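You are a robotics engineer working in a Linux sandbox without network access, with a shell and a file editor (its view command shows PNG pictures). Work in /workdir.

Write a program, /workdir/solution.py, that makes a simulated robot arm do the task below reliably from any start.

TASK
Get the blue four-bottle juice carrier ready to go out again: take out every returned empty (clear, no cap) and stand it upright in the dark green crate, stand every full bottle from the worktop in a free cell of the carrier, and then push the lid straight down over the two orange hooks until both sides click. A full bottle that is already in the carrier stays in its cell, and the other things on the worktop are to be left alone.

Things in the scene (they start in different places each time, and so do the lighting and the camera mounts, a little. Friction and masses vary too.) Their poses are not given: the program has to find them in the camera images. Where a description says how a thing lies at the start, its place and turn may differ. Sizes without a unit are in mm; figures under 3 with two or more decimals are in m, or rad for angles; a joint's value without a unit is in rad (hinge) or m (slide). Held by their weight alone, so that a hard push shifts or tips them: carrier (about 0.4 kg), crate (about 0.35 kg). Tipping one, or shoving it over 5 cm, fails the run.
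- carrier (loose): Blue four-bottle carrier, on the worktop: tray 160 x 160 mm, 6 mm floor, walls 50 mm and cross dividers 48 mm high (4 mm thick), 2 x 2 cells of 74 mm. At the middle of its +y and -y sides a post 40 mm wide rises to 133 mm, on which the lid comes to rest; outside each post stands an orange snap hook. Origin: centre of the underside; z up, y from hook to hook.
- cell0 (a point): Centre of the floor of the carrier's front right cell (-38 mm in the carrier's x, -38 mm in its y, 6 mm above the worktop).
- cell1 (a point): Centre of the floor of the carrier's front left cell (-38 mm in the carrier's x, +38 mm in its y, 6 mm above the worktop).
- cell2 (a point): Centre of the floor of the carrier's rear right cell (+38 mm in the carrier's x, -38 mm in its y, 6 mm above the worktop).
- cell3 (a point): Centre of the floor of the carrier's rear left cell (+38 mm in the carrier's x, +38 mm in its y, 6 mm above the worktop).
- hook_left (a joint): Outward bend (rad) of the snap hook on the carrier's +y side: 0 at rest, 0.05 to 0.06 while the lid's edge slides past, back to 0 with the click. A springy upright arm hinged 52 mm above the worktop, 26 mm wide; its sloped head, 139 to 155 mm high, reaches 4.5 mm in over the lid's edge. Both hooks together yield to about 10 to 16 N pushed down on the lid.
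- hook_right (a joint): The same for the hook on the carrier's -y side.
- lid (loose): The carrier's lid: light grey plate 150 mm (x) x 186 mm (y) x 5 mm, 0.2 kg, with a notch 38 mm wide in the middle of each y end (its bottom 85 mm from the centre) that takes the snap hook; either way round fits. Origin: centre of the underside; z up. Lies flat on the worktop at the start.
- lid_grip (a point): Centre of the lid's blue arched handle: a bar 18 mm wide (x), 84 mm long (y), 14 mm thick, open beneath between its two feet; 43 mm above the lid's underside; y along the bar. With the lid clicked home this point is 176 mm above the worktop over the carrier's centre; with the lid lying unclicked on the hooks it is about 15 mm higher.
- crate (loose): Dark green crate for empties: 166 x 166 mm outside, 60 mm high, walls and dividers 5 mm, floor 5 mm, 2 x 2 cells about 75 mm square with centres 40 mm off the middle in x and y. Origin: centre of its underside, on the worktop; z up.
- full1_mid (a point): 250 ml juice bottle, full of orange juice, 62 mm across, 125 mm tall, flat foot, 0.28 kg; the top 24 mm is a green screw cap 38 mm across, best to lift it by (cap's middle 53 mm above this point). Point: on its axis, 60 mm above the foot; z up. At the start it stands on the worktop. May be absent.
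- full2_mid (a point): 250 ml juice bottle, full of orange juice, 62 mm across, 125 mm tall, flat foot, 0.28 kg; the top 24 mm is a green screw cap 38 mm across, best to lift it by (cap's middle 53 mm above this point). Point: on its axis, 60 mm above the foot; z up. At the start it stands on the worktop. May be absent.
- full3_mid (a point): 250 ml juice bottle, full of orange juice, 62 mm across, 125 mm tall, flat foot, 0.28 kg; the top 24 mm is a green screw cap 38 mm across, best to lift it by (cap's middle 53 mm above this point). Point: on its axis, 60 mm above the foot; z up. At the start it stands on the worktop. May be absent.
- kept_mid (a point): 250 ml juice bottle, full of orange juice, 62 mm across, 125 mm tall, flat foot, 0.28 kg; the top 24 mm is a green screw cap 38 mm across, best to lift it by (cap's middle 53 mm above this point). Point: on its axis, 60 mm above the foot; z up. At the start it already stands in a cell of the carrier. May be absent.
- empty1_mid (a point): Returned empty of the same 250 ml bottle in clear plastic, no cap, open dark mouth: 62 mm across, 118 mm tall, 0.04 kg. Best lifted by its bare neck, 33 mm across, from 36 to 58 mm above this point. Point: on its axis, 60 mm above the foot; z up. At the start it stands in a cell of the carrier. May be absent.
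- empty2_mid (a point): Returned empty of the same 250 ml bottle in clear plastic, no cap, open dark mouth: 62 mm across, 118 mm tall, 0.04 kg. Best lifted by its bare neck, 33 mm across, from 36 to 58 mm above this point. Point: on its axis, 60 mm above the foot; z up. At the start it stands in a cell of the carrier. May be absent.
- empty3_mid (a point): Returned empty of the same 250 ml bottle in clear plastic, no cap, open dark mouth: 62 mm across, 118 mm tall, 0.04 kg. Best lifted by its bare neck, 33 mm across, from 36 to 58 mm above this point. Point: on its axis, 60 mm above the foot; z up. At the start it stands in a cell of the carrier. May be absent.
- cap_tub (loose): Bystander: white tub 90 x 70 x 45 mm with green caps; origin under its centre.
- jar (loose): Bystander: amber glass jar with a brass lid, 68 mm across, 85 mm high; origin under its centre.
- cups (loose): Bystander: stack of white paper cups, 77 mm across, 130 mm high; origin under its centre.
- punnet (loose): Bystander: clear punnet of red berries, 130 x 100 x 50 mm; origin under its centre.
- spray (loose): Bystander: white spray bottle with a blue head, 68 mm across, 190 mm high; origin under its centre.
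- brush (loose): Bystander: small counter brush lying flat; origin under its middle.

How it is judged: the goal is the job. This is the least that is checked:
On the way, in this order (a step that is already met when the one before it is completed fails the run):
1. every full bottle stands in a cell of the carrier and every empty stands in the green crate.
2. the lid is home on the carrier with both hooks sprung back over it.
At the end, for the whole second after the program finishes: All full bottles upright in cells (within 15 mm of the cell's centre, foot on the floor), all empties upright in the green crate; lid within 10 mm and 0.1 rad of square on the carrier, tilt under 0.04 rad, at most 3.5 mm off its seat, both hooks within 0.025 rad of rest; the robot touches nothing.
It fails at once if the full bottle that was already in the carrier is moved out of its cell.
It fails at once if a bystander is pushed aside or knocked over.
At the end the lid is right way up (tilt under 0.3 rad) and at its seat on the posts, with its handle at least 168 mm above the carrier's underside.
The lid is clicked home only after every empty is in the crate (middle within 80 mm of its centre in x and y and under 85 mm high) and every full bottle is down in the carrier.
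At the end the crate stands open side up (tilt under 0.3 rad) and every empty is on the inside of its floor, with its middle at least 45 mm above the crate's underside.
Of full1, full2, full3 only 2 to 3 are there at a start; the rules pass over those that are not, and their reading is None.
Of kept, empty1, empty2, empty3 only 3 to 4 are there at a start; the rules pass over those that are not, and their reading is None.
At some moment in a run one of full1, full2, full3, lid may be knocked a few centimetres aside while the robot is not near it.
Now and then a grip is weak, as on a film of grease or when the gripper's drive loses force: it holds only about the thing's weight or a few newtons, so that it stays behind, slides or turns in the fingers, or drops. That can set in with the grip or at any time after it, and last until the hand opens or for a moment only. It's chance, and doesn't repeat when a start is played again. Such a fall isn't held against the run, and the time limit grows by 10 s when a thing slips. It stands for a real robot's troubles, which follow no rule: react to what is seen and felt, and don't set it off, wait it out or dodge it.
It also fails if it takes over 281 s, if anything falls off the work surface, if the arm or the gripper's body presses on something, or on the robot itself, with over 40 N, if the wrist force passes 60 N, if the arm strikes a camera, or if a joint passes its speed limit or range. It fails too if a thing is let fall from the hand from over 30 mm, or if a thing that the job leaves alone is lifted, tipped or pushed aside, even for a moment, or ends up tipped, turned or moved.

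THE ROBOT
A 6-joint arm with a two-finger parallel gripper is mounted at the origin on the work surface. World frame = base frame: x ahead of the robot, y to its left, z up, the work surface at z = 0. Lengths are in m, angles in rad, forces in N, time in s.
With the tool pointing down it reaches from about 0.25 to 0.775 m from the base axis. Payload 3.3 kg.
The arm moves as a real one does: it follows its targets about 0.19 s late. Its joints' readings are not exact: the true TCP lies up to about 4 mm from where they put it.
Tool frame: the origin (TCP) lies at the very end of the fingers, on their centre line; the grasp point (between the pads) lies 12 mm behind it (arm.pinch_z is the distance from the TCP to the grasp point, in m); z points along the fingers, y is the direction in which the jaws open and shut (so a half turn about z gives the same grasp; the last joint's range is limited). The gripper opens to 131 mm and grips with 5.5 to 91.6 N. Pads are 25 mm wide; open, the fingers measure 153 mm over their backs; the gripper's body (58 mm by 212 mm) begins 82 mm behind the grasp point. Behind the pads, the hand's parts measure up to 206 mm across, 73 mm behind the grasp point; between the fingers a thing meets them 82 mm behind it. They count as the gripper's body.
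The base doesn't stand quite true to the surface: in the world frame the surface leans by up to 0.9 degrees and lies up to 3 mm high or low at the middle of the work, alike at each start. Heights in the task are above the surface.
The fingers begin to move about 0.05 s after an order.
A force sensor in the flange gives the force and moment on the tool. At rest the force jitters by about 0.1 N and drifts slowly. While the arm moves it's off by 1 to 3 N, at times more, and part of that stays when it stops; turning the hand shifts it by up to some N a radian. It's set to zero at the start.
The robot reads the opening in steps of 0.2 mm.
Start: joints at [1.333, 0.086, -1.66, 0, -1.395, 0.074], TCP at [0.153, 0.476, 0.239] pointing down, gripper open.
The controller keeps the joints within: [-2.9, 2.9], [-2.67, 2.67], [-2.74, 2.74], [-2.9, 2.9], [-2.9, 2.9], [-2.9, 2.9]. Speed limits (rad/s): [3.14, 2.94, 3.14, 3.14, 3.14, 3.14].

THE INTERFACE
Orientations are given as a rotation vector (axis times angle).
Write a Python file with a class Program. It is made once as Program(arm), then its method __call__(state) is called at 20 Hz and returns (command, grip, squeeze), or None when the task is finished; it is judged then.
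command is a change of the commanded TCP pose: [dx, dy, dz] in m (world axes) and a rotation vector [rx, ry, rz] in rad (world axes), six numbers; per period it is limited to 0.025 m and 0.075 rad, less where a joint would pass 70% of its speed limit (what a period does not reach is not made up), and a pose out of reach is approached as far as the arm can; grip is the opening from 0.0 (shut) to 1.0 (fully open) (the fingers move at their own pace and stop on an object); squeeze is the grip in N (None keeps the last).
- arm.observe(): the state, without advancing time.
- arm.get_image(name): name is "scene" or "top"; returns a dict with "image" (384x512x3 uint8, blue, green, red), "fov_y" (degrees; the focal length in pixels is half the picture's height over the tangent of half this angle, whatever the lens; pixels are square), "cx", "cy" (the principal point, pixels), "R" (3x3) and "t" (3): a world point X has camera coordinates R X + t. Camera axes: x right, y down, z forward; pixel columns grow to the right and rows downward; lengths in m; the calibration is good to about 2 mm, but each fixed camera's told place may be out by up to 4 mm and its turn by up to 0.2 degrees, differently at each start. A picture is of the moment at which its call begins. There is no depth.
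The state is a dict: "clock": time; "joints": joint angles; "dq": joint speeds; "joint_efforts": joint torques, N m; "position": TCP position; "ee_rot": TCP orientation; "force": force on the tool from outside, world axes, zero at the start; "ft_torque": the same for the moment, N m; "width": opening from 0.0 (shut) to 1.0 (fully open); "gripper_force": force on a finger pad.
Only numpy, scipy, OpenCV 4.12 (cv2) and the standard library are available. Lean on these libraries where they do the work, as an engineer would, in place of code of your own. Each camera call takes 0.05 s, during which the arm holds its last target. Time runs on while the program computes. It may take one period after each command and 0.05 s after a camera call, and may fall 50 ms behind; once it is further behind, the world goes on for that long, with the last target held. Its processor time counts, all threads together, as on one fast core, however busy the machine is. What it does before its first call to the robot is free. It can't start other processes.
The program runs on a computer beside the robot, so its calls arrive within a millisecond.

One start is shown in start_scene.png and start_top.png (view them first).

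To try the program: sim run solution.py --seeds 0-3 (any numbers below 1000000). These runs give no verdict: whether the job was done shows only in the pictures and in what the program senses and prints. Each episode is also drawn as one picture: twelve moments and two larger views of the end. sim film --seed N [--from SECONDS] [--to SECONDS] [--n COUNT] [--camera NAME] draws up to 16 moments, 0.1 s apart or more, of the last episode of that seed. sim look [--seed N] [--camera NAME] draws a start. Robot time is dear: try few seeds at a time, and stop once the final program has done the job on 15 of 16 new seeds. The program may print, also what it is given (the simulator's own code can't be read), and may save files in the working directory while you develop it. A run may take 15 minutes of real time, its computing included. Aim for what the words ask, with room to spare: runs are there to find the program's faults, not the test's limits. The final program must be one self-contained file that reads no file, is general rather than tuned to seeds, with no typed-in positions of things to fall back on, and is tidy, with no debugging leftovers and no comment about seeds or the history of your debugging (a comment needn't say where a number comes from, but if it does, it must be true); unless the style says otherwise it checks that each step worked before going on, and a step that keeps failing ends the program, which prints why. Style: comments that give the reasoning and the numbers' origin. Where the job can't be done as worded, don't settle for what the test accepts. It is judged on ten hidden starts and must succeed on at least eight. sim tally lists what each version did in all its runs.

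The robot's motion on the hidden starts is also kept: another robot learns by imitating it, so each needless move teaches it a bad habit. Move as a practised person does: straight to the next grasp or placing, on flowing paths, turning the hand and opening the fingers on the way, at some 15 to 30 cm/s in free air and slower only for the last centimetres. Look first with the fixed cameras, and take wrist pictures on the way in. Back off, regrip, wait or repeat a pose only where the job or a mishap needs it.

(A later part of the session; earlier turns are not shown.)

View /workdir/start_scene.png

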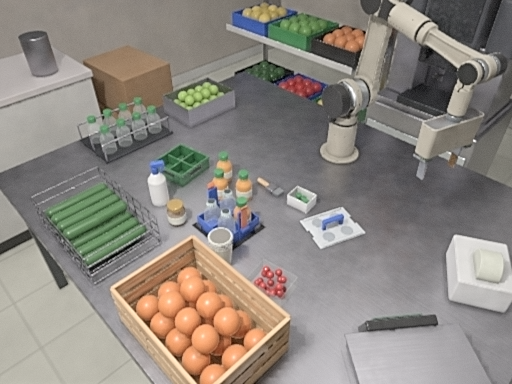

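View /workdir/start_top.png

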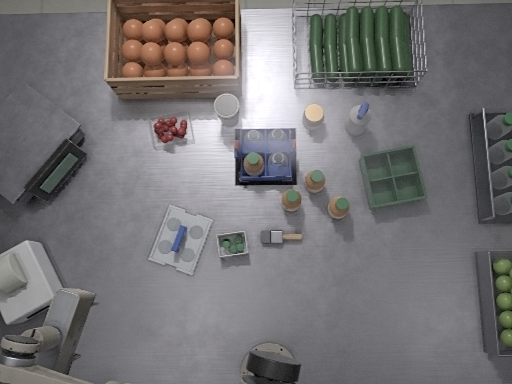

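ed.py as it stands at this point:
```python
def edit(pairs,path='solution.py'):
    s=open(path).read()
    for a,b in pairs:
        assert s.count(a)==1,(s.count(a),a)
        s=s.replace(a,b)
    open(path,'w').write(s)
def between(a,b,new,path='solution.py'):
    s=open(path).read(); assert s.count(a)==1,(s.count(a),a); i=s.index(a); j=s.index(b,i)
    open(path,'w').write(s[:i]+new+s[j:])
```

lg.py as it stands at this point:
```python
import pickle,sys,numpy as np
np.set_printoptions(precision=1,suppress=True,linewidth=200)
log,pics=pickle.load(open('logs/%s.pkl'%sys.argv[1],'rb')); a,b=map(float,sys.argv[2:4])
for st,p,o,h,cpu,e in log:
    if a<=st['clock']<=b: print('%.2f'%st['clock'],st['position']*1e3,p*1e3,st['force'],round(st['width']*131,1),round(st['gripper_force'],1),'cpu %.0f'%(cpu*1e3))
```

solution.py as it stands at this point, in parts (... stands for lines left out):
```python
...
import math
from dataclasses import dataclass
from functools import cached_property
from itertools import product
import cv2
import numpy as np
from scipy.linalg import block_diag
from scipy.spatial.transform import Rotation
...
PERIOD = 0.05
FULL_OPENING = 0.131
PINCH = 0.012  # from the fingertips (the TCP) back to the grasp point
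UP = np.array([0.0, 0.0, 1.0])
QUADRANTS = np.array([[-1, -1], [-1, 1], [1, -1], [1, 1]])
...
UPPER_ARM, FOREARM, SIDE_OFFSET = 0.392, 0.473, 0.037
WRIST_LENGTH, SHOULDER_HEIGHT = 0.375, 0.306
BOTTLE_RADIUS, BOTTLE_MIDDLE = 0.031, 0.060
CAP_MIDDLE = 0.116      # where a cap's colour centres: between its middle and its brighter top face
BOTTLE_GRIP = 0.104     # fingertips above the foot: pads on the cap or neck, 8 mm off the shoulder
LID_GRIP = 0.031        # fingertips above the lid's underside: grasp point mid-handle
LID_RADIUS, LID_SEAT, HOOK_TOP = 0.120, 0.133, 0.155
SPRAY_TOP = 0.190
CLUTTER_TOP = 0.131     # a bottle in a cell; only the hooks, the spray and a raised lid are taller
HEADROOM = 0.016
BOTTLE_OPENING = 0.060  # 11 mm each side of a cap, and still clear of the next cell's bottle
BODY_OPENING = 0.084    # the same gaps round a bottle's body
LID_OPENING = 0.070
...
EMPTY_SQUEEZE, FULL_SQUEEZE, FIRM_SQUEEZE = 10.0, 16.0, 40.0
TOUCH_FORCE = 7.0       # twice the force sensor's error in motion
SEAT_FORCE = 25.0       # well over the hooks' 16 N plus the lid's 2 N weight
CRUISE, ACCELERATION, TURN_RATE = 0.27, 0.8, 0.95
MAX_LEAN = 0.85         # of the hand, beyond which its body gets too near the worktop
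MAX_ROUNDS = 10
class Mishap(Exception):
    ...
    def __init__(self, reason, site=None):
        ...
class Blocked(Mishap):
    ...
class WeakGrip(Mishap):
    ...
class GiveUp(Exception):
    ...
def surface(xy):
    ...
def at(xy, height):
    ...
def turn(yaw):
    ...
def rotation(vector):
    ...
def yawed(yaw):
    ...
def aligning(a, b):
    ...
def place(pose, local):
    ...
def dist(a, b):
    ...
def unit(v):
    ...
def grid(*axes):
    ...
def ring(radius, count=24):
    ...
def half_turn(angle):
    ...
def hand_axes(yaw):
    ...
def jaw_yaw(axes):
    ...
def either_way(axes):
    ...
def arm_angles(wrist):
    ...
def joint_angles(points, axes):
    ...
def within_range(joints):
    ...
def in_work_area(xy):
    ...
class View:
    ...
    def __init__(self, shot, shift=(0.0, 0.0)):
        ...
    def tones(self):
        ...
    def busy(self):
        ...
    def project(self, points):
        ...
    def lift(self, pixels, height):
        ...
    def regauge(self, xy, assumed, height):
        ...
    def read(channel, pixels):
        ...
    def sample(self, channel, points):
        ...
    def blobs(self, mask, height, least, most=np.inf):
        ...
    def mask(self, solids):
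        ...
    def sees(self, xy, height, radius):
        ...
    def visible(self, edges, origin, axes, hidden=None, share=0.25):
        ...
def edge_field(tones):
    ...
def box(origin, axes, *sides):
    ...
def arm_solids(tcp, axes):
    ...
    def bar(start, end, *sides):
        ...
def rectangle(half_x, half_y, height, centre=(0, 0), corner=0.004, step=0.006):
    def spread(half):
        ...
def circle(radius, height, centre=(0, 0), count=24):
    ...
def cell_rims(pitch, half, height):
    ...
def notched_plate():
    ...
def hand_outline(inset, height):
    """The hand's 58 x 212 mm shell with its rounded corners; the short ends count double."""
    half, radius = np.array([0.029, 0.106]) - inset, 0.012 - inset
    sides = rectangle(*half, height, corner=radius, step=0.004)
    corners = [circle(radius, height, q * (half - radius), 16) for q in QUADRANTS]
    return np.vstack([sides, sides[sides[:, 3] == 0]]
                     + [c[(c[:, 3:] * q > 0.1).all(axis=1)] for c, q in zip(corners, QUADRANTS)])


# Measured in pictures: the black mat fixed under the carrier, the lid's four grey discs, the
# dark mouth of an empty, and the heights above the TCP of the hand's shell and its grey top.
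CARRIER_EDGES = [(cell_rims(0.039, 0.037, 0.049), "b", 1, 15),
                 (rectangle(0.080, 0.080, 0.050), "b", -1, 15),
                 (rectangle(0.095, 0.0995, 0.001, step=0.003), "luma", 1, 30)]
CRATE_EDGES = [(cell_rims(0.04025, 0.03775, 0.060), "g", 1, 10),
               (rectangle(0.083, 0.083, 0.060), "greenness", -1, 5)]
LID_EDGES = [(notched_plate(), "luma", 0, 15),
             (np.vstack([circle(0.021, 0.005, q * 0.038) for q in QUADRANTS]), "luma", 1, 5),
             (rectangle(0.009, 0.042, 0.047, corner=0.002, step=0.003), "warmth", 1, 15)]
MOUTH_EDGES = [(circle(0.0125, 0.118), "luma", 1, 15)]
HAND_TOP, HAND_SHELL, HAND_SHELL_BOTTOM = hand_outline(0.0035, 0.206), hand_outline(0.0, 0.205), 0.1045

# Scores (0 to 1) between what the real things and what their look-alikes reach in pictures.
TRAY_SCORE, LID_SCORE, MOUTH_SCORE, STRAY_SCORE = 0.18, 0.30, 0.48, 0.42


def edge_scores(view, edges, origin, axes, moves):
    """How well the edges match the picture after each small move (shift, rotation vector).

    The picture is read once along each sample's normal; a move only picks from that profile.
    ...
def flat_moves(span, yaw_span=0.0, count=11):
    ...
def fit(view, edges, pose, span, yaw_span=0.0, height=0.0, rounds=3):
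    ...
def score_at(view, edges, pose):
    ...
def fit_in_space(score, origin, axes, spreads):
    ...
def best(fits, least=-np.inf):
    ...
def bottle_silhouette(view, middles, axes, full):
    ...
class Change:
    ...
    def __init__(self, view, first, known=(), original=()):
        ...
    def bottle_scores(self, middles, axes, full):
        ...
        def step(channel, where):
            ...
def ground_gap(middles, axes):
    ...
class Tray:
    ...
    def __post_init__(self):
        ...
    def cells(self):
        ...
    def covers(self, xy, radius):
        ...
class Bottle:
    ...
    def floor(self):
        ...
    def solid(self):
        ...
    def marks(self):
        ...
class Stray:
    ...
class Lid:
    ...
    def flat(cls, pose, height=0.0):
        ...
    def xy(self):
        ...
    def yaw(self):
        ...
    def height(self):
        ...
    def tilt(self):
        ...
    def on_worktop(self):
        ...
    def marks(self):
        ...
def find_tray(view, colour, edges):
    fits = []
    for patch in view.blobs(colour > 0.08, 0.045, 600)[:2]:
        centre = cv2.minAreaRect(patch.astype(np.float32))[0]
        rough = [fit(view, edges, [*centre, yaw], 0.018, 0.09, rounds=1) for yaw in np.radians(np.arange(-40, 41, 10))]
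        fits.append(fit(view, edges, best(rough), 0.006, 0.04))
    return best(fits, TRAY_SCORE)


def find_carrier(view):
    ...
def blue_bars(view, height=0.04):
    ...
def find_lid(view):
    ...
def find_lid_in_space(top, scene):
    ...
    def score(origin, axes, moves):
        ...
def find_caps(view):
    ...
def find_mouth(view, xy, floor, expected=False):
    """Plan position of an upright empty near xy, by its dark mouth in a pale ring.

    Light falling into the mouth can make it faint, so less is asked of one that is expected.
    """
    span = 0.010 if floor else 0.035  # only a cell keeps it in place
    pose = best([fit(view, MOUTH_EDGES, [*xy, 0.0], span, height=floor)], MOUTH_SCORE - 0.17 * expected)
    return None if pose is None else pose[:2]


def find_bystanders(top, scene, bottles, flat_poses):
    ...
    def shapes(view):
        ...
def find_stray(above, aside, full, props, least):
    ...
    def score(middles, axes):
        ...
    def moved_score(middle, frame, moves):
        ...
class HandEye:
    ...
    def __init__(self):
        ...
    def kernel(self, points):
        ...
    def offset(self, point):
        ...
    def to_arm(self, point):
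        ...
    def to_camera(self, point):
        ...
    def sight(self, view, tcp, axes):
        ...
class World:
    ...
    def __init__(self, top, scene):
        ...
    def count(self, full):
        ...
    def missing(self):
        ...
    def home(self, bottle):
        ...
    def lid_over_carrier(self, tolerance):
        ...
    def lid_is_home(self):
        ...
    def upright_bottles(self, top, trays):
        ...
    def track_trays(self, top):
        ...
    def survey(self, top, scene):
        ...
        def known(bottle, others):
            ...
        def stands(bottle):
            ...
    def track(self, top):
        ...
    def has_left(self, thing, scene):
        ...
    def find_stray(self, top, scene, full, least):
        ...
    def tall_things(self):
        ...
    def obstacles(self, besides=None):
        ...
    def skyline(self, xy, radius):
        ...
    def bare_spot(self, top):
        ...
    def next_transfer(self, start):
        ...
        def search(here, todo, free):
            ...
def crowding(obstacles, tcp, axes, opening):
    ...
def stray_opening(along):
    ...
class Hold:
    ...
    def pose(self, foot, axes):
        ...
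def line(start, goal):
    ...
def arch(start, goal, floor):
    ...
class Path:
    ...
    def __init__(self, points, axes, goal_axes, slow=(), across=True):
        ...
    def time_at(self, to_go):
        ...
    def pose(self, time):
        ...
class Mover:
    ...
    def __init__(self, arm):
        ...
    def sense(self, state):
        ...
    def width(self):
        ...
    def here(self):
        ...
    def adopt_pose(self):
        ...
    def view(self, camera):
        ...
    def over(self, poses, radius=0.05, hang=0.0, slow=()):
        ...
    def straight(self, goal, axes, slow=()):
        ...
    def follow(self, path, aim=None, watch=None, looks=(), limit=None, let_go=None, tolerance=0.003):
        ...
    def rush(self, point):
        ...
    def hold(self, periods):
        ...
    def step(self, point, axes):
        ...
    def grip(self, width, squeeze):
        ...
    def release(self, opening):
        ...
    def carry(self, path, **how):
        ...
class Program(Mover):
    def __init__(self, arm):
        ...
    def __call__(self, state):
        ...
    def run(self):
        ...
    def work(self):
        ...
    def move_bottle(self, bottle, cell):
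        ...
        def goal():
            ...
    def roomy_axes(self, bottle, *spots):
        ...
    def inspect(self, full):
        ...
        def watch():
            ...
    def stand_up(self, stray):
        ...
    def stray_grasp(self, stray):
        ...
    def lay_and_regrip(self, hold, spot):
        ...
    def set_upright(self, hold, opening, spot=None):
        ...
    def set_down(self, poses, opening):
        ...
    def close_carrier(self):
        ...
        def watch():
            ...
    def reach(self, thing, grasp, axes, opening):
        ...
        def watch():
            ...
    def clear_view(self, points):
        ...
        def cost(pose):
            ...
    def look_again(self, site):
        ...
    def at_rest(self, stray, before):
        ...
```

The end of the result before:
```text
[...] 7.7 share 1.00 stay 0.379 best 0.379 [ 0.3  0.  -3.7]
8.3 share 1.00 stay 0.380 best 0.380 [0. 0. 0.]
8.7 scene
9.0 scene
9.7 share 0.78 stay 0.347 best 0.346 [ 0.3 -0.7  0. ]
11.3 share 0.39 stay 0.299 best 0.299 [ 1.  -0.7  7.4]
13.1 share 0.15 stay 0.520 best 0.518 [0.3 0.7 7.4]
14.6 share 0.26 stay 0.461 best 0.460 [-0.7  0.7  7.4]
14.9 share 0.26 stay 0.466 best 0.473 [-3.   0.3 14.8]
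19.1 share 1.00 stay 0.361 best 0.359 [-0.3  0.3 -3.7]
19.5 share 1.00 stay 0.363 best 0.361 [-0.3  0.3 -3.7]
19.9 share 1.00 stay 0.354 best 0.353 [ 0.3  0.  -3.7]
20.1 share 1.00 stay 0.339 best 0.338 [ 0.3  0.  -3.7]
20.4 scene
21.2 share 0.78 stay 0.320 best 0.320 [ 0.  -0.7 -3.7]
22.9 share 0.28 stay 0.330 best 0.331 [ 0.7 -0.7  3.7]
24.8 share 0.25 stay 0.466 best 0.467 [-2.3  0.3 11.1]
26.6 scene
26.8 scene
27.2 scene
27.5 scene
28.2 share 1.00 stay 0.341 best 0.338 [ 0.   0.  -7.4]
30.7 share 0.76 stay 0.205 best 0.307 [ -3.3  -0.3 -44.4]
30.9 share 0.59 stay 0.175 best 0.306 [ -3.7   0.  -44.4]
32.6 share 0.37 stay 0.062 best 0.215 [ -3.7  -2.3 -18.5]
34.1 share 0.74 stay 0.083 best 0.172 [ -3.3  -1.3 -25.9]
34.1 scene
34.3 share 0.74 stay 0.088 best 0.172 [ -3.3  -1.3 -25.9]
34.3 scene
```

```bash
cd /workdir && cat cap.py; ls data | head -50; ls data | wc -l
```

```text
import numpy as np, pickle, time, os
class Program:
    def __init__(s, arm):
        s.arm=arm
    def __call__(s, st):
        d={n:[s.arm.get_image(n) for _ in range(2)] for n in ('top','scene')}
        d['state']=st
        print(st, s.arm.pinch_z, [a for a in dir(s.arm) if not a.startswith('_')])
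        for n in ('top','scene'): print({k:v for k,v in d[n][0].items() if k!='image'})
        k=len(os.listdir('/workdir/data'))
        pickle.dump(d,open('/workdir/data/c%03d.pkl'%k,'wb'))
        return None
c000.pkl
c001.pkl
c002.pkl
c003.pkl
c004.pkl
c005.pkl
c006.pkl
c007.pkl
c008.pkl
c009.pkl
c010.pkl
c011.pkl
c012.pkl
c013.pkl
c014.pkl
c015.pkl
16
```

```bash
cd /workdir && mkdir -p data2 && cat > cap2.py <<'EOF'
import pickle, os
class Program:
    def __init__(s, arm): s.arm=arm
    def __call__(s, st):
        d={n:[s.arm.get_image(n)] for n in ('top','scene')}; d['state']=st
        pickle.dump(d,open('/workdir/data2/%s.pkl'%os.urandom(4).hex(),'wb'))
EOF
time sim run cap2.py --seeds 200-239 | tail -2; ls data2 | wc -l
cat > t32.py <<'EOF'
from solution import *
import pickle,glob,time,sys
np.set_printoptions(precision=3,suppress=True,linewidth=200)
def starts():
    for f in sorted(glob.glob('data2/*.pkl'))+sorted(glob.glob('data/*.pkl')):
        d=pickle.load(open(f,'rb')); yield f[-12:-4],d['top'][0],d['scene'][0],d['state']
    for t in 's16 s17 s18 s19 s20 s21 s22 s101 s102'.split():
        log,p=pickle.load(open('logs/%s.pkl'%t,'rb')); yield t,p[0][2],p[1][2],p[0][1]
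def V(c,st):
    v=View(c); v.hidden=v.mask(arm_solids(st['position'],rotation(st['ee_rot']))); return v
if __name__=='__main__':
  ims=[]
  for n,a,b,st in starts():
    top=V(a,st); t=time.process_time()
    try: w=World(top,V(b,st))
    except GiveUp as e: print(n,'FAIL',e); continue
    t=time.process_time()-t
    ms=[fit(top,MOUTH_EDGES,[*c,0],.01,height=.006)[1] for c in w.carrier.cells]
    inn=sum(b.tray is not None for b in w.bottles); out=sum(b.tray is None for b in w.bottles); e=w.count(False)
    print(n,'car %.2f crate %.2f lid %.2f'%(w.carrier.score,w.crate.score,score_at(top,LID_EDGES,[*w.lid.xy,w.lid.yaw])),'in',inn,'out',out,'e',e,'spr',len(w.sprays),np.array(ms).round(2),w.scene_shift.round(1),'%.2f'%t,'' if inn in(3,4) and out in(2,3) and len(w.sprays)==1 else '<<<<')
    K=2; im=cv2.resize(top.image,None,fx=K,fy=K,interpolation=2)
    def dr(p,c): 
        for q in top.project(p): cv2.circle(im,tuple(((q+.5)*K).astype(int)),0,c,-1)
    for tr in w.trays: dr(at(tr.pose,0)+tr.edges[1][0][:,:3]@yawed(tr.pose[2]).T,(0,0,255))
    dr(w.lid.origin+LID_EDGES[0][0][:,:3]@w.lid.axes.T,(0,0,255))
    for b in w.bottles: dr(at(b.xy+ring(.02,40),.118+b.floor),(255,0,255) if b.full else (0,255,255))
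    im=im[230:500,170:850].copy(); cv2.putText(im,n,(3,14),0,.5,(0,255,255)); ims.append(im)
  while len(ims)%15: ims.append(ims[0]*0)
  for k in range(0,len(ims),15): cv2.imwrite('g%d.png'%(k//15),np.vstack([np.hstack(ims[i:i+3]) for i in range(k,k+15,3)]))
EOF
python3 t32.py
```

```text
  peaks (forces smoothed over 0.04 s; joint_speed as a share of its limit): {'wrist_N': 0.02, 'joint_speed': 0.0}
40 run
40
0361087c car 0.48 crate 0.52 lid 0.57 in 4 out 2 e 3 spr 1 [0.68 0.66 0.62 0.24] [1.2 0.2] 0.98 
07d129c6 car 0.36 crate 0.55 lid 0.56 in 3 out 3 e 3 spr 1 [0.65 0.57 0.25 0.57] [-0.1 -0.8] 0.92 
0bf887cd car 0.37 crate 0.53 lid 0.55 in 4 out 2 e 3 spr 1 [0.69 0.65 0.69 0.19] [0.8 1.8] 1.00 
1eadf61e car 0.42 crate 0.48 lid 0.45 in 3 out 3 e 2 spr 1 [0.72 0.16 0.66 0.25] [-1.8 -0.6] 0.86 
27839fa7 car 0.37 crate 0.43 lid 0.40 in 3 out 2 e 2 spr 1 [0.1  0.54 0.56 0.46] [1.1 0.7] 0.89 
29ffaf48 car 0.37 crate 0.48 lid 0.55 in 4 out 2 e 3 spr 1 [0.68 0.16 0.7  0.71] [-0.2  0.8] 0.84 
2bf9c388 car 0.37 crate 0.47 lid 0.61 in 4 out 2 e 3 spr 1 [0.15 0.7  0.71 0.69] [-0.3  0.7] 0.90 
2e830a67 car 0.33 crate 0.54 lid 0.57 in 4 out 3 e 3 spr 1 [0.2  0.69 0.71 0.71] [0.1 0.5] 0.95 
2f639cdd car 0.43 crate 0.45 lid 0.60 in 3 out 3 e 2 spr 1 [0.68 0.13 0.68 0.24] [-3.1 -0.3] 0.84 
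39b9a1ca car 0.36 crate 0.46 lid 0.49 in 3 out 3 e 2 spr 1 [0.67 0.65 0.17 0.32] [1.8 0.5] 1.47 
42203da6 car 0.43 crate 0.48 lid 0.50 in 4 out 3 e 3 spr 1 [0.65 0.16 0.66 0.67] [1.7 0.9] 1.07 
4b73460f car 0.40 crate 0.47 lid 0.53 in 4 out 2 e 3 spr 1 [0.58 0.63 0.07 0.6 ] [-0.5 -0. ] 1.09 
4c899690 car 0.46 crate 0.53 lid 0.45 in 4 out 2 e 3 spr 1 [0.6  0.64 0.67 0.18] [1.5 1.8] 1.21 
54ba6629 car 0.45 crate 0.51 lid 0.45 in 4 out 3 e 3 spr 1 [0.11 0.72 0.69 0.69] [1.7 0.4] 1.17 
565b886a car 0.34 crate 0.49 lid 0.39 in 4 out 3 e 3 spr 1 [0.66 0.68 0.16 0.68] [ 0.3 -0.1] 1.06 
5aa4fa7d FAIL cannot find the crate
62d09925 car 0.46 crate 0.51 lid 0.44 in 4 out 2 e 3 spr 1 [0.7  0.68 0.16 0.65] [2.  0.6] 1.17 
661bb497 car 0.32 crate 0.45 lid 0.50 in 3 out 2 e 2 spr 1 [0.56 0.54 0.24 0.31] [-1.9  0.1] 1.14 
69455af5 car 0.37 crate 0.47 lid 0.47 in 4 out 3 e 3 spr 1 [0.61 0.69 0.68 0.2 ] [-1.2 -0.6] 1.14 
6d58c1cc car 0.39 crate 0.51 lid 0.53 in 4 out 2 e 3 spr 1 [0.67 0.09 0.65 0.64] [1.6 0.9] 1.13 
6db5f046 car 0.39 crate 0.47 lid 0.58 in 3 out 2 e 2 spr 1 [0.66 0.2  0.15 0.67] [-0.7 -0. ] 1.07 
7cb2865e car 0.33 crate 0.48 lid 0.43 in 4 out 2 e 3 spr 1 [0.66 0.69 0.17 0.67] [-0.7 -0.5] 1.14 
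7da56178 car 0.46 crate 0.55 lid 0.61 in 3 out 2 e 2 spr 1 [0.13 0.69 0.67 0.16] [0.1 1.1] 1.24 
8389f1ec car 0.39 crate 0.47 lid 0.57 in 4 out 3 e 3 spr 1 [0.66 0.64 0.62 0.14] [-0.6  1.5] 0.97 
8d6302af car 0.37 crate 0.51 lid 0.40 in 3 out 2 e 2 spr 1 [0.1  0.71 0.68 0.31] [-2.3 -1. ] 1.02 
8fe04e80 car 0.32 crate 0.48 lid 0.51 in 3 out 2 e 2 spr 1 [0.7  0.17 0.7  0.27] [-2.5  0.4] 0.99 
99e00a1d car 0.36 crate 0.48 lid 0.52 in 3 out 3 e 2 spr 1 [0.09 0.57 0.63 0.24] [-1.5  0.7] 1.02 
a0cdf868 car 0.39 crate 0.55 lid 0.50 in 4 out 2 e 3 spr 1 [0.62 0.66 0.64 0.11] [0.2 1.6] 1.02 
ade41cc5 car 0.32 crate 0.25 lid 0.56 in 4 out 2 e 3 spr 1 [0.59 0.15 0.58 0.61] [-0.6 -0.2] 1.20 
b27c9479 car 0.37 crate 0.55 lid 0.51 in 3 out 2 e 3 spr 1 [0.67 0.68 0.67 0.42] [-1.5  1.5] 1.22 
bc13e021 car 0.47 crate 0.54 lid 0.58 in 4 out 2 e 3 spr 1 [0.68 0.71 0.19 0.68] [-0.  -0.8] 1.17 
c4a7a3fb car 0.34 crate 0.44 lid 0.41 in 4 out 2 e 3 spr 1 [0.64 0.6  0.62 0.12] [-0.2  1. ] 1.17 
c9a9d352 car 0.41 crate 0.48 lid 0.44 in 3 out 2 e 2 spr 1 [0.25 0.65 0.18 0.65] [-0.1 -1.1] 1.10 
ca2888b3 car 0.34 crate 0.47 lid 0.53 in 4 out 3 e 3 spr 1 [0.12 0.65 0.62 0.66] [0.1 0.1] 0.95 
d1277dc2 car 0.32 crate 0.49 lid 0.44 in 4 out 2 e 3 spr 1 [0.61 0.66 0.21 0.65] [ 0.1 -0.6] 1.05 
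d7f3ad06 car 0.34 crate 0.46 lid 0.54 in 4 out 2 e 3 spr 1 [0.62 0.14 0.63 0.59] [-0.3  0.8] 1.02 
d806a608 car 0.41 crate 0.49 lid 0.50 in 3 out 2 e 3 spr 1 [0.67 0.19 0.62 0.65] [ 0.3 -0.4] 1.02 
eb0ed7fe car 0.37 crate 0.46 lid 0.57 in 4 out 2 e 3 spr 1 [0.12 0.55 0.61 0.49] [-0.2  0.9] 1.02 
edfebf56 car 0.39 crate 0.51 lid 0.45 in 4 out 3 e 3 spr 1 [0.68 0.14 0.69 0.7 ] [ 1.5 -0.6] 0.99 
f10e95ee car 0.37 crate 0.46 lid 0.54 in 4 out 3 e 3 spr 1 [0.67 0.18 0.62 0.66] [0.2 0.4] 1.00 
ata/c000 car 0.40 crate 0.48 lid 0.48 in 3 out 2 e 2 spr 1 [0.7  0.3  0.21 0.71] [ 1.8 -1.7] 0.86 
ata/c001 car 0.30 crate 0.45 lid 0.61 in 4 out 3 e 3 spr 1 [0.73 0.69 0.68 0.18] [-2.7  0.7] 0.78 
ata/c002 car 0.39 crate 0.50 lid 0.55 in 3 out 3 e 3 spr 1 [0.73 0.7  0.28 0.72] [2.1 0.5] 0.75 
ata/c003 car 0.44 crate 0.52 lid 0.46 in 3 out 3 e 2 spr 1 [0.12 0.29 0.71 0.67] [0.2 0.7] 0.75 
ata/c004 car 0.35 crate 0.57 lid 0.53 in 3 out 2 e 2 spr 1 [0.72 0.2  0.14 0.69] [-0.5  0.8] 0.81 
ata/c005 car 0.34 crate 0.56 lid 0.59 in 3 out 2 e 2 spr 1 [0.11 0.29 0.71 0.7 ] [-0.8  0. ] 0.80 
ata/c006 car 0.36 crate 0.41 lid 0.51 in 3 out 3 e 2 spr 1 [0.68 0.7  0.11 0.22] [-0.7  1.3] 0.77 
ata/c007 car 0.51 crate 0.49 lid 0.58 in 3 out 3 e 3 spr 1 [0.59 0.21 0.64 0.65] [1.3 0.2] 0.80 
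ata/c008 car 0.33 crate 0.46 lid 0.58 in 3 out 2 e 2 spr 1 [0.13 0.66 0.28 0.64] [-0.4  0.7] 0.93 
ata/c009 car 0.30 crate 0.48 lid 0.56 in 4 out 3 e 3 spr 1 [0.68 0.13 0.68 0.64] [1.7 0.6] 1.13 
ata/c010 car 0.38 crate 0.50 lid 0.58 in 4 out 2 e 3 spr 1 [0.72 0.13 0.66 0.7 ] [-0.   1.2] 1.16 
ata/c011 car 0.37 crate 0.47 lid 0.54 in 3 out 3 e 2 spr 1 [0.11 0.2  0.71 0.67] [-1.2  0.5] 1.29 
ata/c012 car 0.32 crate 0.50 lid 0.47 in 4 out 3 e 3 spr 1 [0.68 0.66 0.67 0.17] [-0.8  0.6] 1.05 
ata/c013 car 0.37 crate 0.40 lid 0.45 in 4 out 2 e 3 spr 1 [0.64 0.63 0.15 0.63] [ 0.6 -0.4] 1.03 
ata/c014 car 0.39 crate 0.48 lid 0.50 in 4 out 3 e 3 spr 1 [0.64 0.66 0.1  0.65] [-0.8  1.2] 1.12 
ata/c015 car 0.36 crate 0.41 lid 0.44 in 4 out 3 e 3 spr 1 [0.59 0.57 0.62 0.17] [-0.4  1. ] 0.98 
s16 car 0.43 crate 0.48 lid 0.58 in 4 out 3 e 3 spr 1 [0.16 0.68 0.7  0.7 ] [1.3 2.5] 1.10 
s17 car 0.32 crate 0.52 lid 0.63 in 3 out 2 e 3 spr 1 [0.22 0.71 0.7  0.68] [-2.9  0.8] 1.00 
s18 car 0.28 crate 0.42 lid 0.53 in 3 out 2 e 3 spr 1 [0.68 0.68 0.67 0.23] [0.2 1. ] 1.00 
s19 car 0.33 crate 0.45 lid 0.47 in 3 out 3 e 2 spr 1 [0.19 0.66 0.2  0.63] [ 0.3 -1. ] 0.98 
s20 car 0.40 crate 0.41 lid 0.52 in 4 out 2 e 3 spr 1 [0.69 0.68 0.7  0.1 ] [0.  0.5] 1.04 
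s21 car 0.36 crate 0.46 lid 0.53 in 3 out 2 e 2 spr 1 [0.17 0.57 0.64 0.11] [ 0.1 -0.5] 1.02 
s22 car 0.46 crate 0.53 lid 0.52 in 4 out 3 e 3 spr 1 [0.14 0.67 0.69 0.71] [1.6 0.8] 0.97 
s101 car 0.36 crate 0.51 lid 0.57 in 3 out 2 e 2 spr 1 [0.18 0.72 0.69 0.14] [-0.6  0.8] 1.00 
s102 car 0.38 crate 0.20 lid 0.50 in 4 out 2 e 3 spr 1 [0.55 0.58 0.64 0.14] [-0.2 -0.8] 0.94 

real	1m8.080s
user	0m0.053s
sys	0m0.004s
```

```bash
cd /workdir && cat > t33.py <<'EOF'
from t32 import *
A=[];B=[]
for n,a,b,st in starts():
    if n in ('eb0ed7fe','27839fa7','b27c9479','661bb497'):
        top=V(a,st); P=find_carrier(top); c=top.project(at(P,.06)).astype(int)
        A.append(cv2.resize(top.image[c[1]-40:c[1]+40,c[0]-40:c[0]+40],None,fx=5,fy=5,interpolation=2))
    if n in ('5aa4fa7d','ade41cc5','s102','ata/c013'):
        top=V(a,st); s=np.s_[150:250,325:425]
        B.append(np.vstack([cv2.resize(top.image[s],None,fx=4,fy=4,interpolation=2),cv2.resize(cv2.applyColorMap(np.uint8(np.clip(top.green[s]/.16,0,1)*255),cv2.COLORMAP_JET),None,fx=4,fy=4,interpolation=0)]))
cv2.imwrite('g.png',np.vstack([np.hstack(A),np.hstack(B)]))
EOF
python3 t33.py
```

View /workdir/g.png

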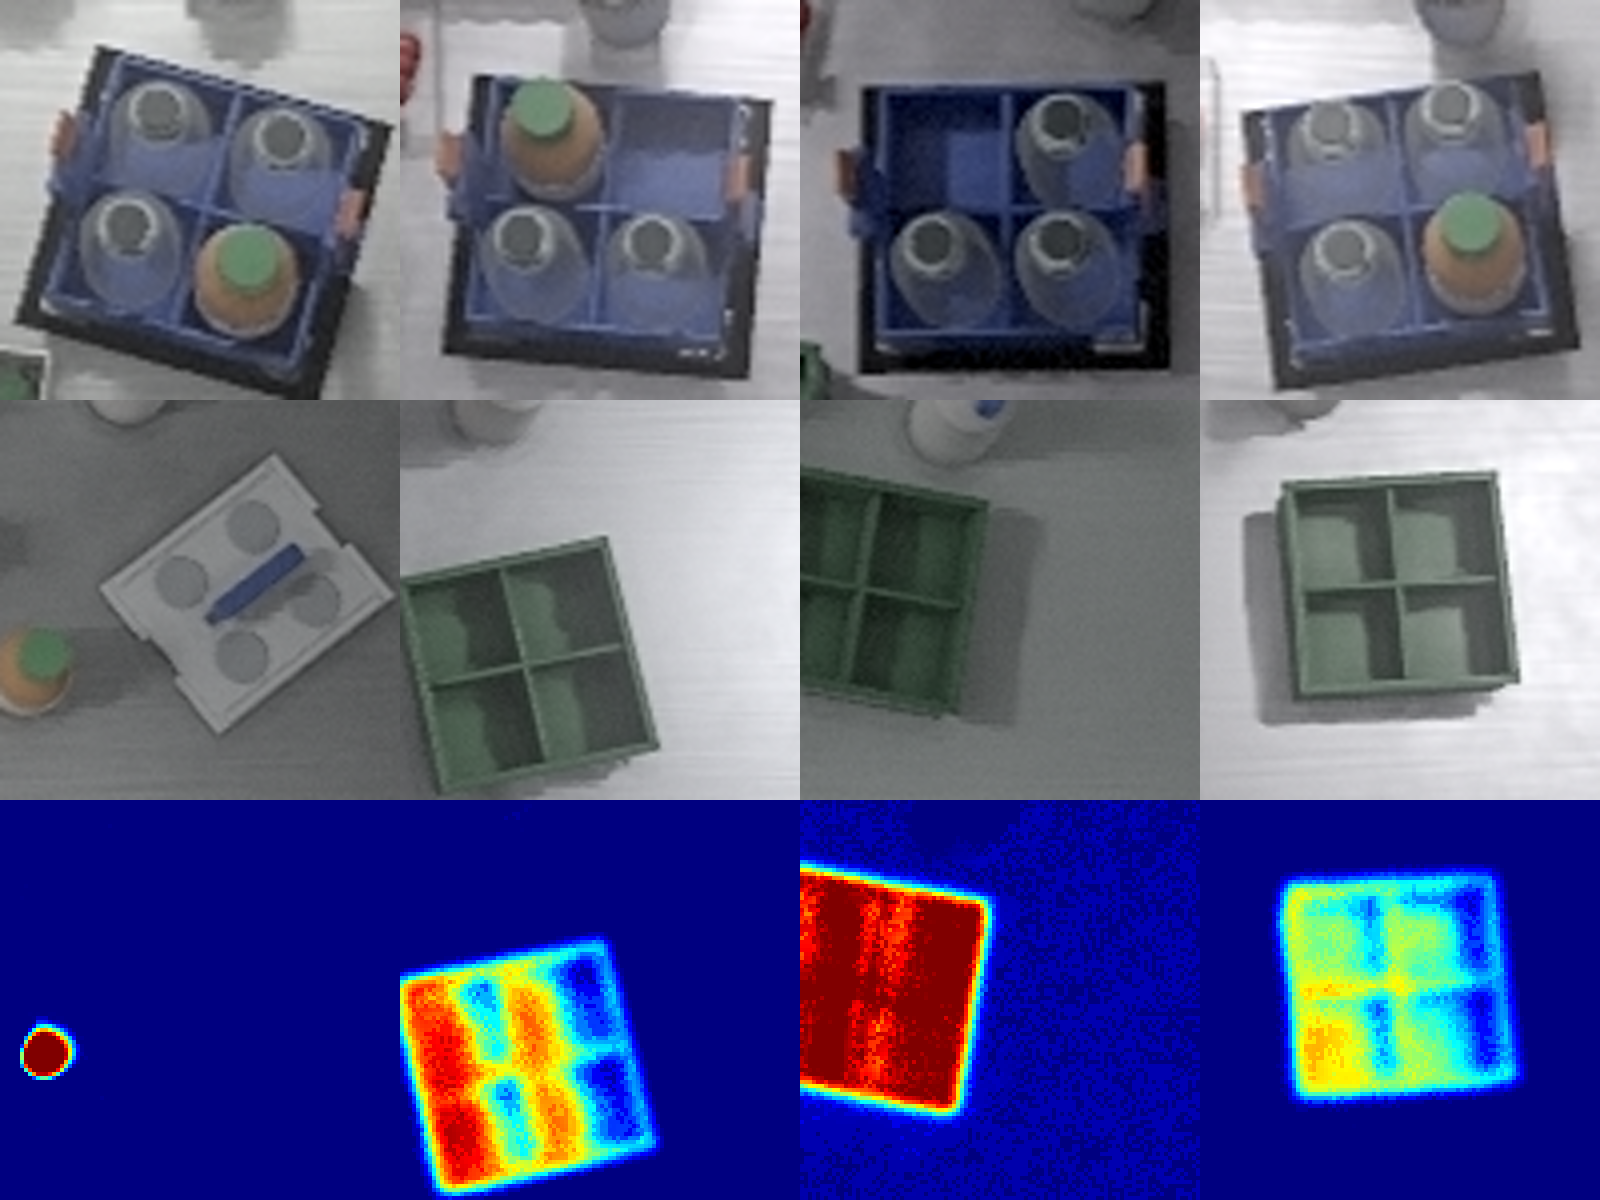

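```bash
cd /workdir && cat > t34.py <<'EOF'
from t32 import *
D=[]
for n,a,b,st in starts():
    top=V(a,st); P=find_carrier(top); cells=place(P,QUADRANTS*.0385); caps=find_caps(top)
    for k,c in enumerate(cells):
        if any(dist(c,x)<.016 for x in caps): continue
        p,s=fit(top,MOUTH_EDGES,[*c,0],.01,height=.006)
        D.append((n,top,c,s>.45,p))
print(len(D),sum(d[3] for d in D))
def ev(name,E):
    R=[fit(t,E,[*c,0],.01,height=.006) for n,t,c,l,p in D]; S=np.array([r[1] for r in R]); L=np.array([d[3] for d in D])
    dv=np.array([r[0][:2]-d[4][:2] for r,d in zip(R,D)])[L]
    print(name,'pos',np.sort(S[L])[:5],'med %.2f'%np.median(S[L]),'neg',np.sort(S[~L])[-5:],'shift',dv.mean(0)*1e3,np.abs(dv).max()*1e3)
for c in (15,8,4):
    ev('one %d'%c,[(circle(.0125,.118),'luma',1,c)])
    for r in (.017,.018,.019,.020):
        ev('two %d %.3f'%(c,r),[(circle(.0125,.118),'luma',1,c),(circle(r,.118),'luma',-1,c)])
EOF
python3 t34.py
```

```text
202 175
one 15 pos [0.456 0.494 0.543 0.544 0.55 ] med 0.67 neg [0.294 0.301 0.308 0.319 0.421] shift [0. 0.] 0.0
two 15 0.017 pos [0.349 0.39  0.393 0.394 0.397] med 0.56 neg [0.123 0.15  0.153 0.174 0.176] shift [-0.211 -0.122] 1.3333333333334085
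two 15 0.018 pos [0.349 0.39  0.391 0.444 0.452] med 0.57 neg [0.14  0.151 0.16  0.165 0.227] shift [-0.245 -0.171] 2.666666666666706
two 15 0.019 pos [0.346 0.354 0.396 0.415 0.426] med 0.56 neg [0.129 0.147 0.154 0.156 0.253] shift [-0.273 -0.161] 2.0000000000000573
two 15 0.020 pos [0.315 0.34  0.373 0.393 0.397] med 0.54 neg [0.157 0.167 0.172 0.182 0.253] shift [-0.535 -0.13 ] 2.888888888888941
one 8 pos [0.586 0.633 0.67  0.671 0.68 ] med 0.79 neg [0.408 0.41  0.42  0.424 0.534] shift [-0.     0.017] 0.6666666666667043
two 8 0.017 pos [0.461 0.474 0.476 0.476 0.495] med 0.67 neg [0.165 0.173 0.173 0.205 0.236] shift [-0.234 -0.114] 1.5555555555556433
two 8 0.018 pos [0.456 0.481 0.493 0.547 0.554] med 0.69 neg [0.18  0.201 0.209 0.219 0.289] shift [-0.222 -0.19 ] 2.666666666666706
two 8 0.019 pos [0.449 0.451 0.495 0.518 0.519] med 0.68 neg [0.17  0.185 0.2   0.212 0.341] shift [-0.231 -0.236] 2.888888888888899
two 8 0.020 pos [0.413 0.436 0.459 0.484 0.498] med 0.66 neg [0.181 0.216 0.232 0.233 0.34 ] shift [-0.607 -0.159] 3.11111111111112
one 4 pos [0.712 0.762 0.773 0.773 0.784] med 0.88 neg [0.517 0.533 0.55  0.553 0.643] shift [ 0.018 -0.004] 0.6666666666667043
two 4 0.017 pos [0.535 0.55  0.562 0.573 0.584] med 0.78 neg [0.222 0.222 0.227 0.272 0.314] shift [-0.29  -0.152] 1.777777777777878
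two 4 0.018 pos [0.543 0.571 0.589 0.634 0.64 ] med 0.80 neg [0.234 0.234 0.235 0.286 0.367] shift [-0.18  -0.222] 2.888888888888941
two 4 0.019 pos [0.533 0.554 0.593 0.595 0.622] med 0.78 neg [0.222 0.228 0.242 0.257 0.438] shift [-0.149 -0.262] 3.11111111111112
two 4 0.020 pos [0.508 0.536 0.546 0.556 0.595] med 0.76 neg [0.233 0.273 0.276 0.284 0.437] shift [-0.715 -0.197] 4.222222222222224
```

```bash
cd /workdir && cat > t35.py <<'EOF'
from t32 import *
E=[(circle(.0125,.118),'luma',1,8),(circle(.017,.118),'luma',-1,8)]
def both(t,c,h,span=.01):
    p,s=fit(t,MOUTH_EDGES,[*c,0],span,height=h); p2,s2=fit(t,E,[*c,0],span,height=h); p3,_=fit(t,E[:1],p2,.003,height=h,rounds=2)
    return s,s2,dist(p,p3)*1e3
R=[]
for f in sorted(glob.glob('logs/[sr]*.pkl')):
    log,p=pickle.load(open(f,'rb'))
    try: w=World(V(p[0][2],p[0][1]),V(p[1][2],p[1][1]))
    except Exception: continue
    if '102' in f: continue
    q=[x for x in p if x[0]=='top'][-1]; t=V(q[2],q[1]); w.track_trays(t)
    for c in w.crate.cells:
        if t.sees(c,.124,.025): R.append((*both(t,c,.005),f))
for n,a,b,st in starts():
    t=V(a,st); P=find_tray(t,t.green,CRATE_EDGES)
    if P is not None and n not in('s102','ade41cc5'):
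        for c in place(P,QUADRANTS*.04): R.append((*both(t,c,.005),'vacant'))
v=np.array([r[:2] for r in R if r[3]=='vacant']); print('vacant max',np.sort(v,0)[-3:])
print([(round(float(a),2),round(float(b),2),round(float(d),1),f[5:-4]) for a,b,d,f in sorted(R,key=lambda r:r[1]) if f!='vacant' and .2<b<.6])
EOF
python3 t35.py
```

```text
vacant max [[0.425 0.292]
 [0.442 0.298]
 [0.481 0.32 ]]
[(0.38, 0.52, 0.5, 'r12'), (0.66, 0.52, 0.4, 'r8'), (0.62, 0.54, 0.1, 's4'), (0.66, 0.54, 0.2, 'r8'), (0.66, 0.54, 0.1, 's8'), (0.6, 0.57, 0.3, 's7'), (0.71, 0.58, 0.5, 'r0'), (0.66, 0.59, 0.5, 's8'), (0.55, 0.59, 0.6, 's21'), (0.67, 0.6, 0.2, 's2')]
```

```bash
cd /workdir && cat > e101.py <<'EOF'
from ed import *
edit([
("""MOUTH_EDGES = [(circle(0.0125, 0.118), "luma", 1, 15)]
""","""MOUTH_EDGES = [(circle(0.0125, 0.118), "luma", 1, 8), (circle(0.017, 0.118), "luma", -1, 8)]
"""),
("0.18, 0.30, 0.48, 0.42","0.22, 0.30, 0.39, 0.42"),
("""    fits = []
    for patch in view.blobs(colour > 0.08, 0.045, 600)[:2]:
        centre = cv2.minAreaRect(patch.astype(np.float32))[0]
        rough = [fit(view, edges, [*centre, yaw], 0.018, 0.09, rounds=1) for yaw in np.radians(np.arange(-40, 41, 10))]
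        fits.append(fit(view, edges, best(rough), 0.006, 0.04))
    return best(fits, TRAY_SCORE)
""","""    centres, fits = [], []
    for level in (0.08, 0.04, 0.02):  # glare can wash the colour out to a quarter of its strength
        for patch in view.blobs(colour > level, 0.045, 600)[:2]:
            centre = cv2.minAreaRect(patch.astype(np.float32))[0]
            if all(dist(centre, other) > 0.008 for other in centres):
                centres.append(centre)
    for centre in centres:
        rough = [fit(view, edges, [*centre, yaw], 0.018, 0.09, rounds=1) for yaw in np.radians(np.arange(-40, 41, 10))]
        fits.append(fit(view, edges, best(rough), 0.006, 0.04))
    return best(fits, TRAY_SCORE)
"""),
("""MOUTH_SCORE - 0.17 * expected)
    return None if pose is None else pose[:2]
""","""MOUTH_SCORE - 0.08 * expected)
    # The mouth's own edge places it best; the ring's outer edge depends on what lies behind it.
    return None if pose is None else fit(view, MOUTH_EDGES[:1], pose, 0.003, height=floor, rounds=2)[0][:2]
"""),
])
EOF
python3 e101.py; python3 t32.py | awk '{print}' | cut -c1-110
```

```text
0361087c car 0.48 crate 0.52 lid 0.57 in 4 out 2 e 3 spr 1 [0.75 0.74 0.69 0.24] [1.2 0.2] 1.05 
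07d129c6 car 0.36 crate 0.55 lid 0.56 in 3 out 3 e 3 spr 1 [0.61 0.53 0.12 0.48] [-0.1 -0.8] 1.20 
0bf887cd car 0.37 crate 0.53 lid 0.55 in 4 out 2 e 3 spr 1 [0.72 0.69 0.73 0.37] [0.8 1.8] 1.66 
1eadf61e car 0.42 crate 0.48 lid 0.45 in 3 out 3 e 2 spr 1 [0.74 0.27 0.68 0.12] [-1.8 -0.6] 1.26 
27839fa7 car 0.37 crate 0.43 lid 0.40 in 4 out 2 e 3 spr 1 [0.23 0.58 0.66 0.53] [1.1 0.7] 1.42 
29ffaf48 car 0.37 crate 0.48 lid 0.55 in 4 out 2 e 3 spr 1 [0.58 0.29 0.71 0.66] [-0.2  0.8] 1.04 
2bf9c388 car 0.37 crate 0.47 lid 0.61 in 4 out 2 e 3 spr 1 [0.19 0.6  0.72 0.71] [-0.3  0.7] 1.04 
2e830a67 car 0.33 crate 0.54 lid 0.57 in 4 out 3 e 3 spr 1 [0.27 0.65 0.68 0.73] [0.1 0.5] 1.14 
2f639cdd car 0.43 crate 0.45 lid 0.60 in 3 out 3 e 2 spr 1 [0.47 0.17 0.59 0.24] [-3.1 -0.3] 1.56 
39b9a1ca car 0.36 crate 0.46 lid 0.49 in 3 out 3 e 2 spr 1 [0.69 0.65 0.23 0.09] [1.8 0.5] 1.33 
42203da6 car 0.43 crate 0.48 lid 0.50 in 4 out 3 e 3 spr 1 [0.52 0.17 0.63 0.64] [1.7 0.9] 1.11 
4b73460f car 0.40 crate 0.47 lid 0.53 in 4 out 2 e 3 spr 1 [0.63 0.7  0.24 0.66] [-0.5 -0. ] 1.17 
4c899690 car 0.46 crate 0.53 lid 0.45 in 4 out 2 e 3 spr 1 [0.68 0.7  0.74 0.24] [1.5 1.8] 1.12 
54ba6629 car 0.45 crate 0.51 lid 0.45 in 4 out 3 e 3 spr 1 [0.2  0.7  0.66 0.62] [1.7 0.4] 1.84 
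565b886a car 0.34 crate 0.49 lid 0.39 in 4 out 3 e 3 spr 1 [0.67 0.7  0.27 0.7 ] [ 0.3 -0.1] 1.18 
5aa4fa7d car 0.31 crate 0.38 lid 0.57 in 4 out 3 e 3 spr 1 [0.62 0.27 0.74 0.67] [-2.2  0.4] 1.43 
62d09925 car 0.46 crate 0.51 lid 0.44 in 4 out 2 e 3 spr 1 [0.76 0.77 0.26 0.7 ] [2.  0.6] 1.27 
661bb497 car 0.32 crate 0.45 lid 0.50 in 3 out 2 e 2 spr 1 [0.6  0.63 0.17 0.16] [-1.9  0.1] 1.14 
69455af5 car 0.37 crate 0.47 lid 0.47 in 4 out 3 e 3 spr 1 [0.57 0.67 0.63 0.31] [-1.2 -0.6] 1.15 
6d58c1cc car 0.39 crate 0.51 lid 0.53 in 4 out 2 e 3 spr 1 [0.73 0.36 0.73 0.73] [1.6 0.9] 1.11 
6db5f046 car 0.39 crate 0.47 lid 0.58 in 3 out 2 e 2 spr 1 [0.48 0.16 0.21 0.56] [-0.7 -0. ] 0.98 
7cb2865e car 0.33 crate 0.48 lid 0.43 in 4 out 2 e 3 spr 1 [0.61 0.72 0.27 0.69] [-0.7 -0.5] 1.05 
7da56178 car 0.46 crate 0.55 lid 0.61 in 3 out 2 e 2 spr 1 [0.16 0.6  0.6  0.25] [0.1 1.1] 0.98 
8389f1ec car 0.39 crate 0.47 lid 0.57 in 4 out 3 e 3 spr 1 [0.66 0.58 0.6  0.25] [-0.6  1.5] 1.47 
8d6302af car 0.37 crate 0.51 lid 0.40 in 3 out 2 e 2 spr 1 [0.35 0.75 0.72 0.12] [-2.3 -1. ] 1.14 
8fe04e80 car 0.32 crate 0.48 lid 0.51 in 3 out 2 e 2 spr 1 [0.67 0.21 0.6  0.13] [-2.5  0.4] 1.35 
99e00a1d car 0.36 crate 0.48 lid 0.52 in 3 out 3 e 2 spr 1 [0.31 0.66 0.73 0.07] [-1.5  0.7] 1.26 
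a0cdf868 car 0.39 crate 0.55 lid 0.50 in 4 out 2 e 3 spr 1 [0.7  0.74 0.76 0.35] [0.2 1.6] 1.08 
ade41cc5 car 0.32 crate 0.46 lid 0.56 in 4 out 2 e 3 spr 1 [0.54 0.32 0.57 0.58] [-0.6  0.1] 1.18 
b27c9479 car 0.37 crate 0.55 lid 0.51 in 3 out 2 e 3 spr 1 [0.7  0.74 0.69 0.11] [-1.5  1.5] 1.00 
bc13e021 car 0.47 crate 0.54 lid 0.58 in 4 out 2 e 3 spr 1 [0.72 0.75 0.25 0.74] [-0.  -0.8] 0.91 
c4a7a3fb car 0.34 crate 0.44 lid 0.41 in 4 out 2 e 3 spr 1 [0.63 0.58 0.54 0.26] [-0.2  1. ] 0.83 
c9a9d352 car 0.41 crate 0.48 lid 0.44 in 3 out 2 e 2 spr 1 [0.16 0.71 0.3  0.71] [-0.1 -1.1] 1.27 
ca2888b3 car 0.34 crate 0.47 lid 0.53 in 4 out 3 e 3 spr 1 [0.3  0.65 0.58 0.63] [0.1 0.1] 0.72 
d1277dc2 car 0.32 crate 0.49 lid 0.44 in 4 out 2 e 3 spr 1 [0.72 0.71 0.16 0.72] [ 0.1 -0.6] 0.80 
d7f3ad06 car 0.34 crate 0.46 lid 0.54 in 4 out 2 e 3 spr 1 [0.66 0.16 0.66 0.61] [-0.3  0.8] 1.12 
d806a608 car 0.41 crate 0.49 lid 0.50 in 3 out 2 e 3 spr 1 [0.73 0.08 0.7  0.75] [ 0.3 -0.4] 0.71 
eb0ed7fe car 0.37 crate 0.46 lid 0.57 in 4 out 2 e 3 spr 1 [0.28 0.67 0.67 0.46] [-0.2  0.9] 0.83 
edfebf56 car 0.39 crate 0.51 lid 0.45 in 4 out 3 e 3 spr 1 [0.68 0.28 0.71 0.74] [ 1.5 -0.6] 0.87 
f10e95ee car 0.37 crate 0.46 lid 0.54 in 4 out 3 e 3 spr 1 [0.64 0.24 0.6  0.61] [0.2 0.4] 1.28 
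ata/c000 car 0.40 crate 0.48 lid 0.48 in 3 out 2 e 2 spr 1 [0.67 0.11 0.27 0.69] [ 1.8 -1.7] 1.26 
ata/c001 car 0.30 crate 0.45 lid 0.61 in 4 out 3 e 3 spr 1 [0.68 0.64 0.71 0.29] [-2.7  0.7] 1.18 
ata/c002 car 0.39 crate 0.50 lid 0.55 in 3 out 3 e 3 spr 1 [0.76 0.74 0.16 0.73] [2.1 0.5] 0.71 
ata/c003 car 0.44 crate 0.52 lid 0.46 in 3 out 3 e 2 spr 1 [0.32 0.2  0.75 0.75] [0.2 0.7] 0.88 
ata/c004 car 0.35 crate 0.57 lid 0.53 in 3 out 2 e 2 spr 1 [0.67 0.28 0.13 0.62] [-0.5  0.8] 1.21 
ata/c005 car 0.34 crate 0.56 lid 0.59 in 3 out 2 e 2 spr 1 [0.23 0.13 0.64 0.72] [-0.8  0. ] 1.69 
ata/c006 car 0.36 crate 0.41 lid 0.51 in 3 out 3 e 2 spr 1 [0.49 0.61 0.29 0.17] [-0.7  1.3] 1.43 
ata/c007 car 0.51 crate 0.49 lid 0.58 in 3 out 3 e 3 spr 1 [0.58 0.11 0.69 0.73] [1.3 0.2] 1.95 
ata/c008 car 0.33 crate 0.46 lid 0.58 in 3 out 2 e 2 spr 1 [0.28 0.62 0.08 0.52] [-0.4  0.7] 1.38 
ata/c009 car 0.30 crate 0.48 lid 0.56 in 4 out 3 e 3 spr 1 [0.56 0.28 0.69 0.65] [1.7 0.6] 0.97 
ata/c010 car 0.38 crate 0.50 lid 0.58 in 4 out 2 e 3 spr 1 [0.74 0.19 0.6  0.67] [-0.   1.2] 0.98 
ata/c011 car 0.37 crate 0.47 lid 0.54 in 3 out 3 e 2 spr 1 [0.2  0.16 0.66 0.64] [-1.2  0.5] 1.02 
ata/c012 car 0.32 crate 0.50 lid 0.47 in 4 out 3 e 3 spr 1 [0.71 0.65 0.69 0.28] [-0.8  0.6] 1.30 
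ata/c013 car 0.37 crate 0.40 lid 0.45 in 4 out 2 e 3 spr 1 [0.68 0.7  0.24 0.66] [ 0.6 -0.4] 1.06 
ata/c014 car 0.39 crate 0.48 lid 0.50 in 4 out 3 e 3 spr 1 [0.72 0.7  0.27 0.72] [-0.8  1.2] 1.33 
ata/c015 car 0.36 crate 0.41 lid 0.44 in 4 out 3 e 3 spr 1 [0.66 0.59 0.68 0.24] [-0.4  1. ] 0.97 
s16 car 0.43 crate 0.48 lid 0.58 in 4 out 3 e 3 spr 1 [0.24 0.6  0.7  0.67] [1.3 2.5] 1.48 
s17 car 0.32 crate 0.52 lid 0.63 in 3 out 2 e 3 spr 1 [0.1  0.68 0.67 0.62] [-2.9  0.8] 1.03 
s18 car 0.28 crate 0.42 lid 0.53 in 3 out 2 e 3 spr 1 [0.63 0.55 0.58 0.17] [0.2 1. ] 1.08 
s19 car 0.33 crate 0.45 lid 0.47 in 3 out 3 e 2 spr 1 [0.07 0.67 0.24 0.65] [ 0.3 -1. ] 1.51 
s20 car 0.40 crate 0.41 lid 0.52 in 4 out 2 e 3 spr 1 [0.61 0.67 0.61 0.18] [0.  0.5] 1.12 
s21 car 0.36 crate 0.46 lid 0.53 in 3 out 2 e 2 spr 1 [0.08 0.69 0.74 0.31] [ 0.1 -0.5] 1.22 
s22 car 0.46 crate 0.53 lid 0.52 in 4 out 3 e 3 spr 1 [0.22 0.72 0.71 0.74] [1.6 0.8] 1.12 
s101 car 0.36 crate 0.51 lid 0.57 in 3 out 2 e 2 spr 1 [0.13 0.69 0.72 0.17] [-0.6  0.8] 1.05 
s102 car 0.38 crate 0.40 lid 0.50 in 4 out 2 e 3 spr 1 [0.63 0.61 0.68 0.26] [-0.2 -0.8] 1.20
```

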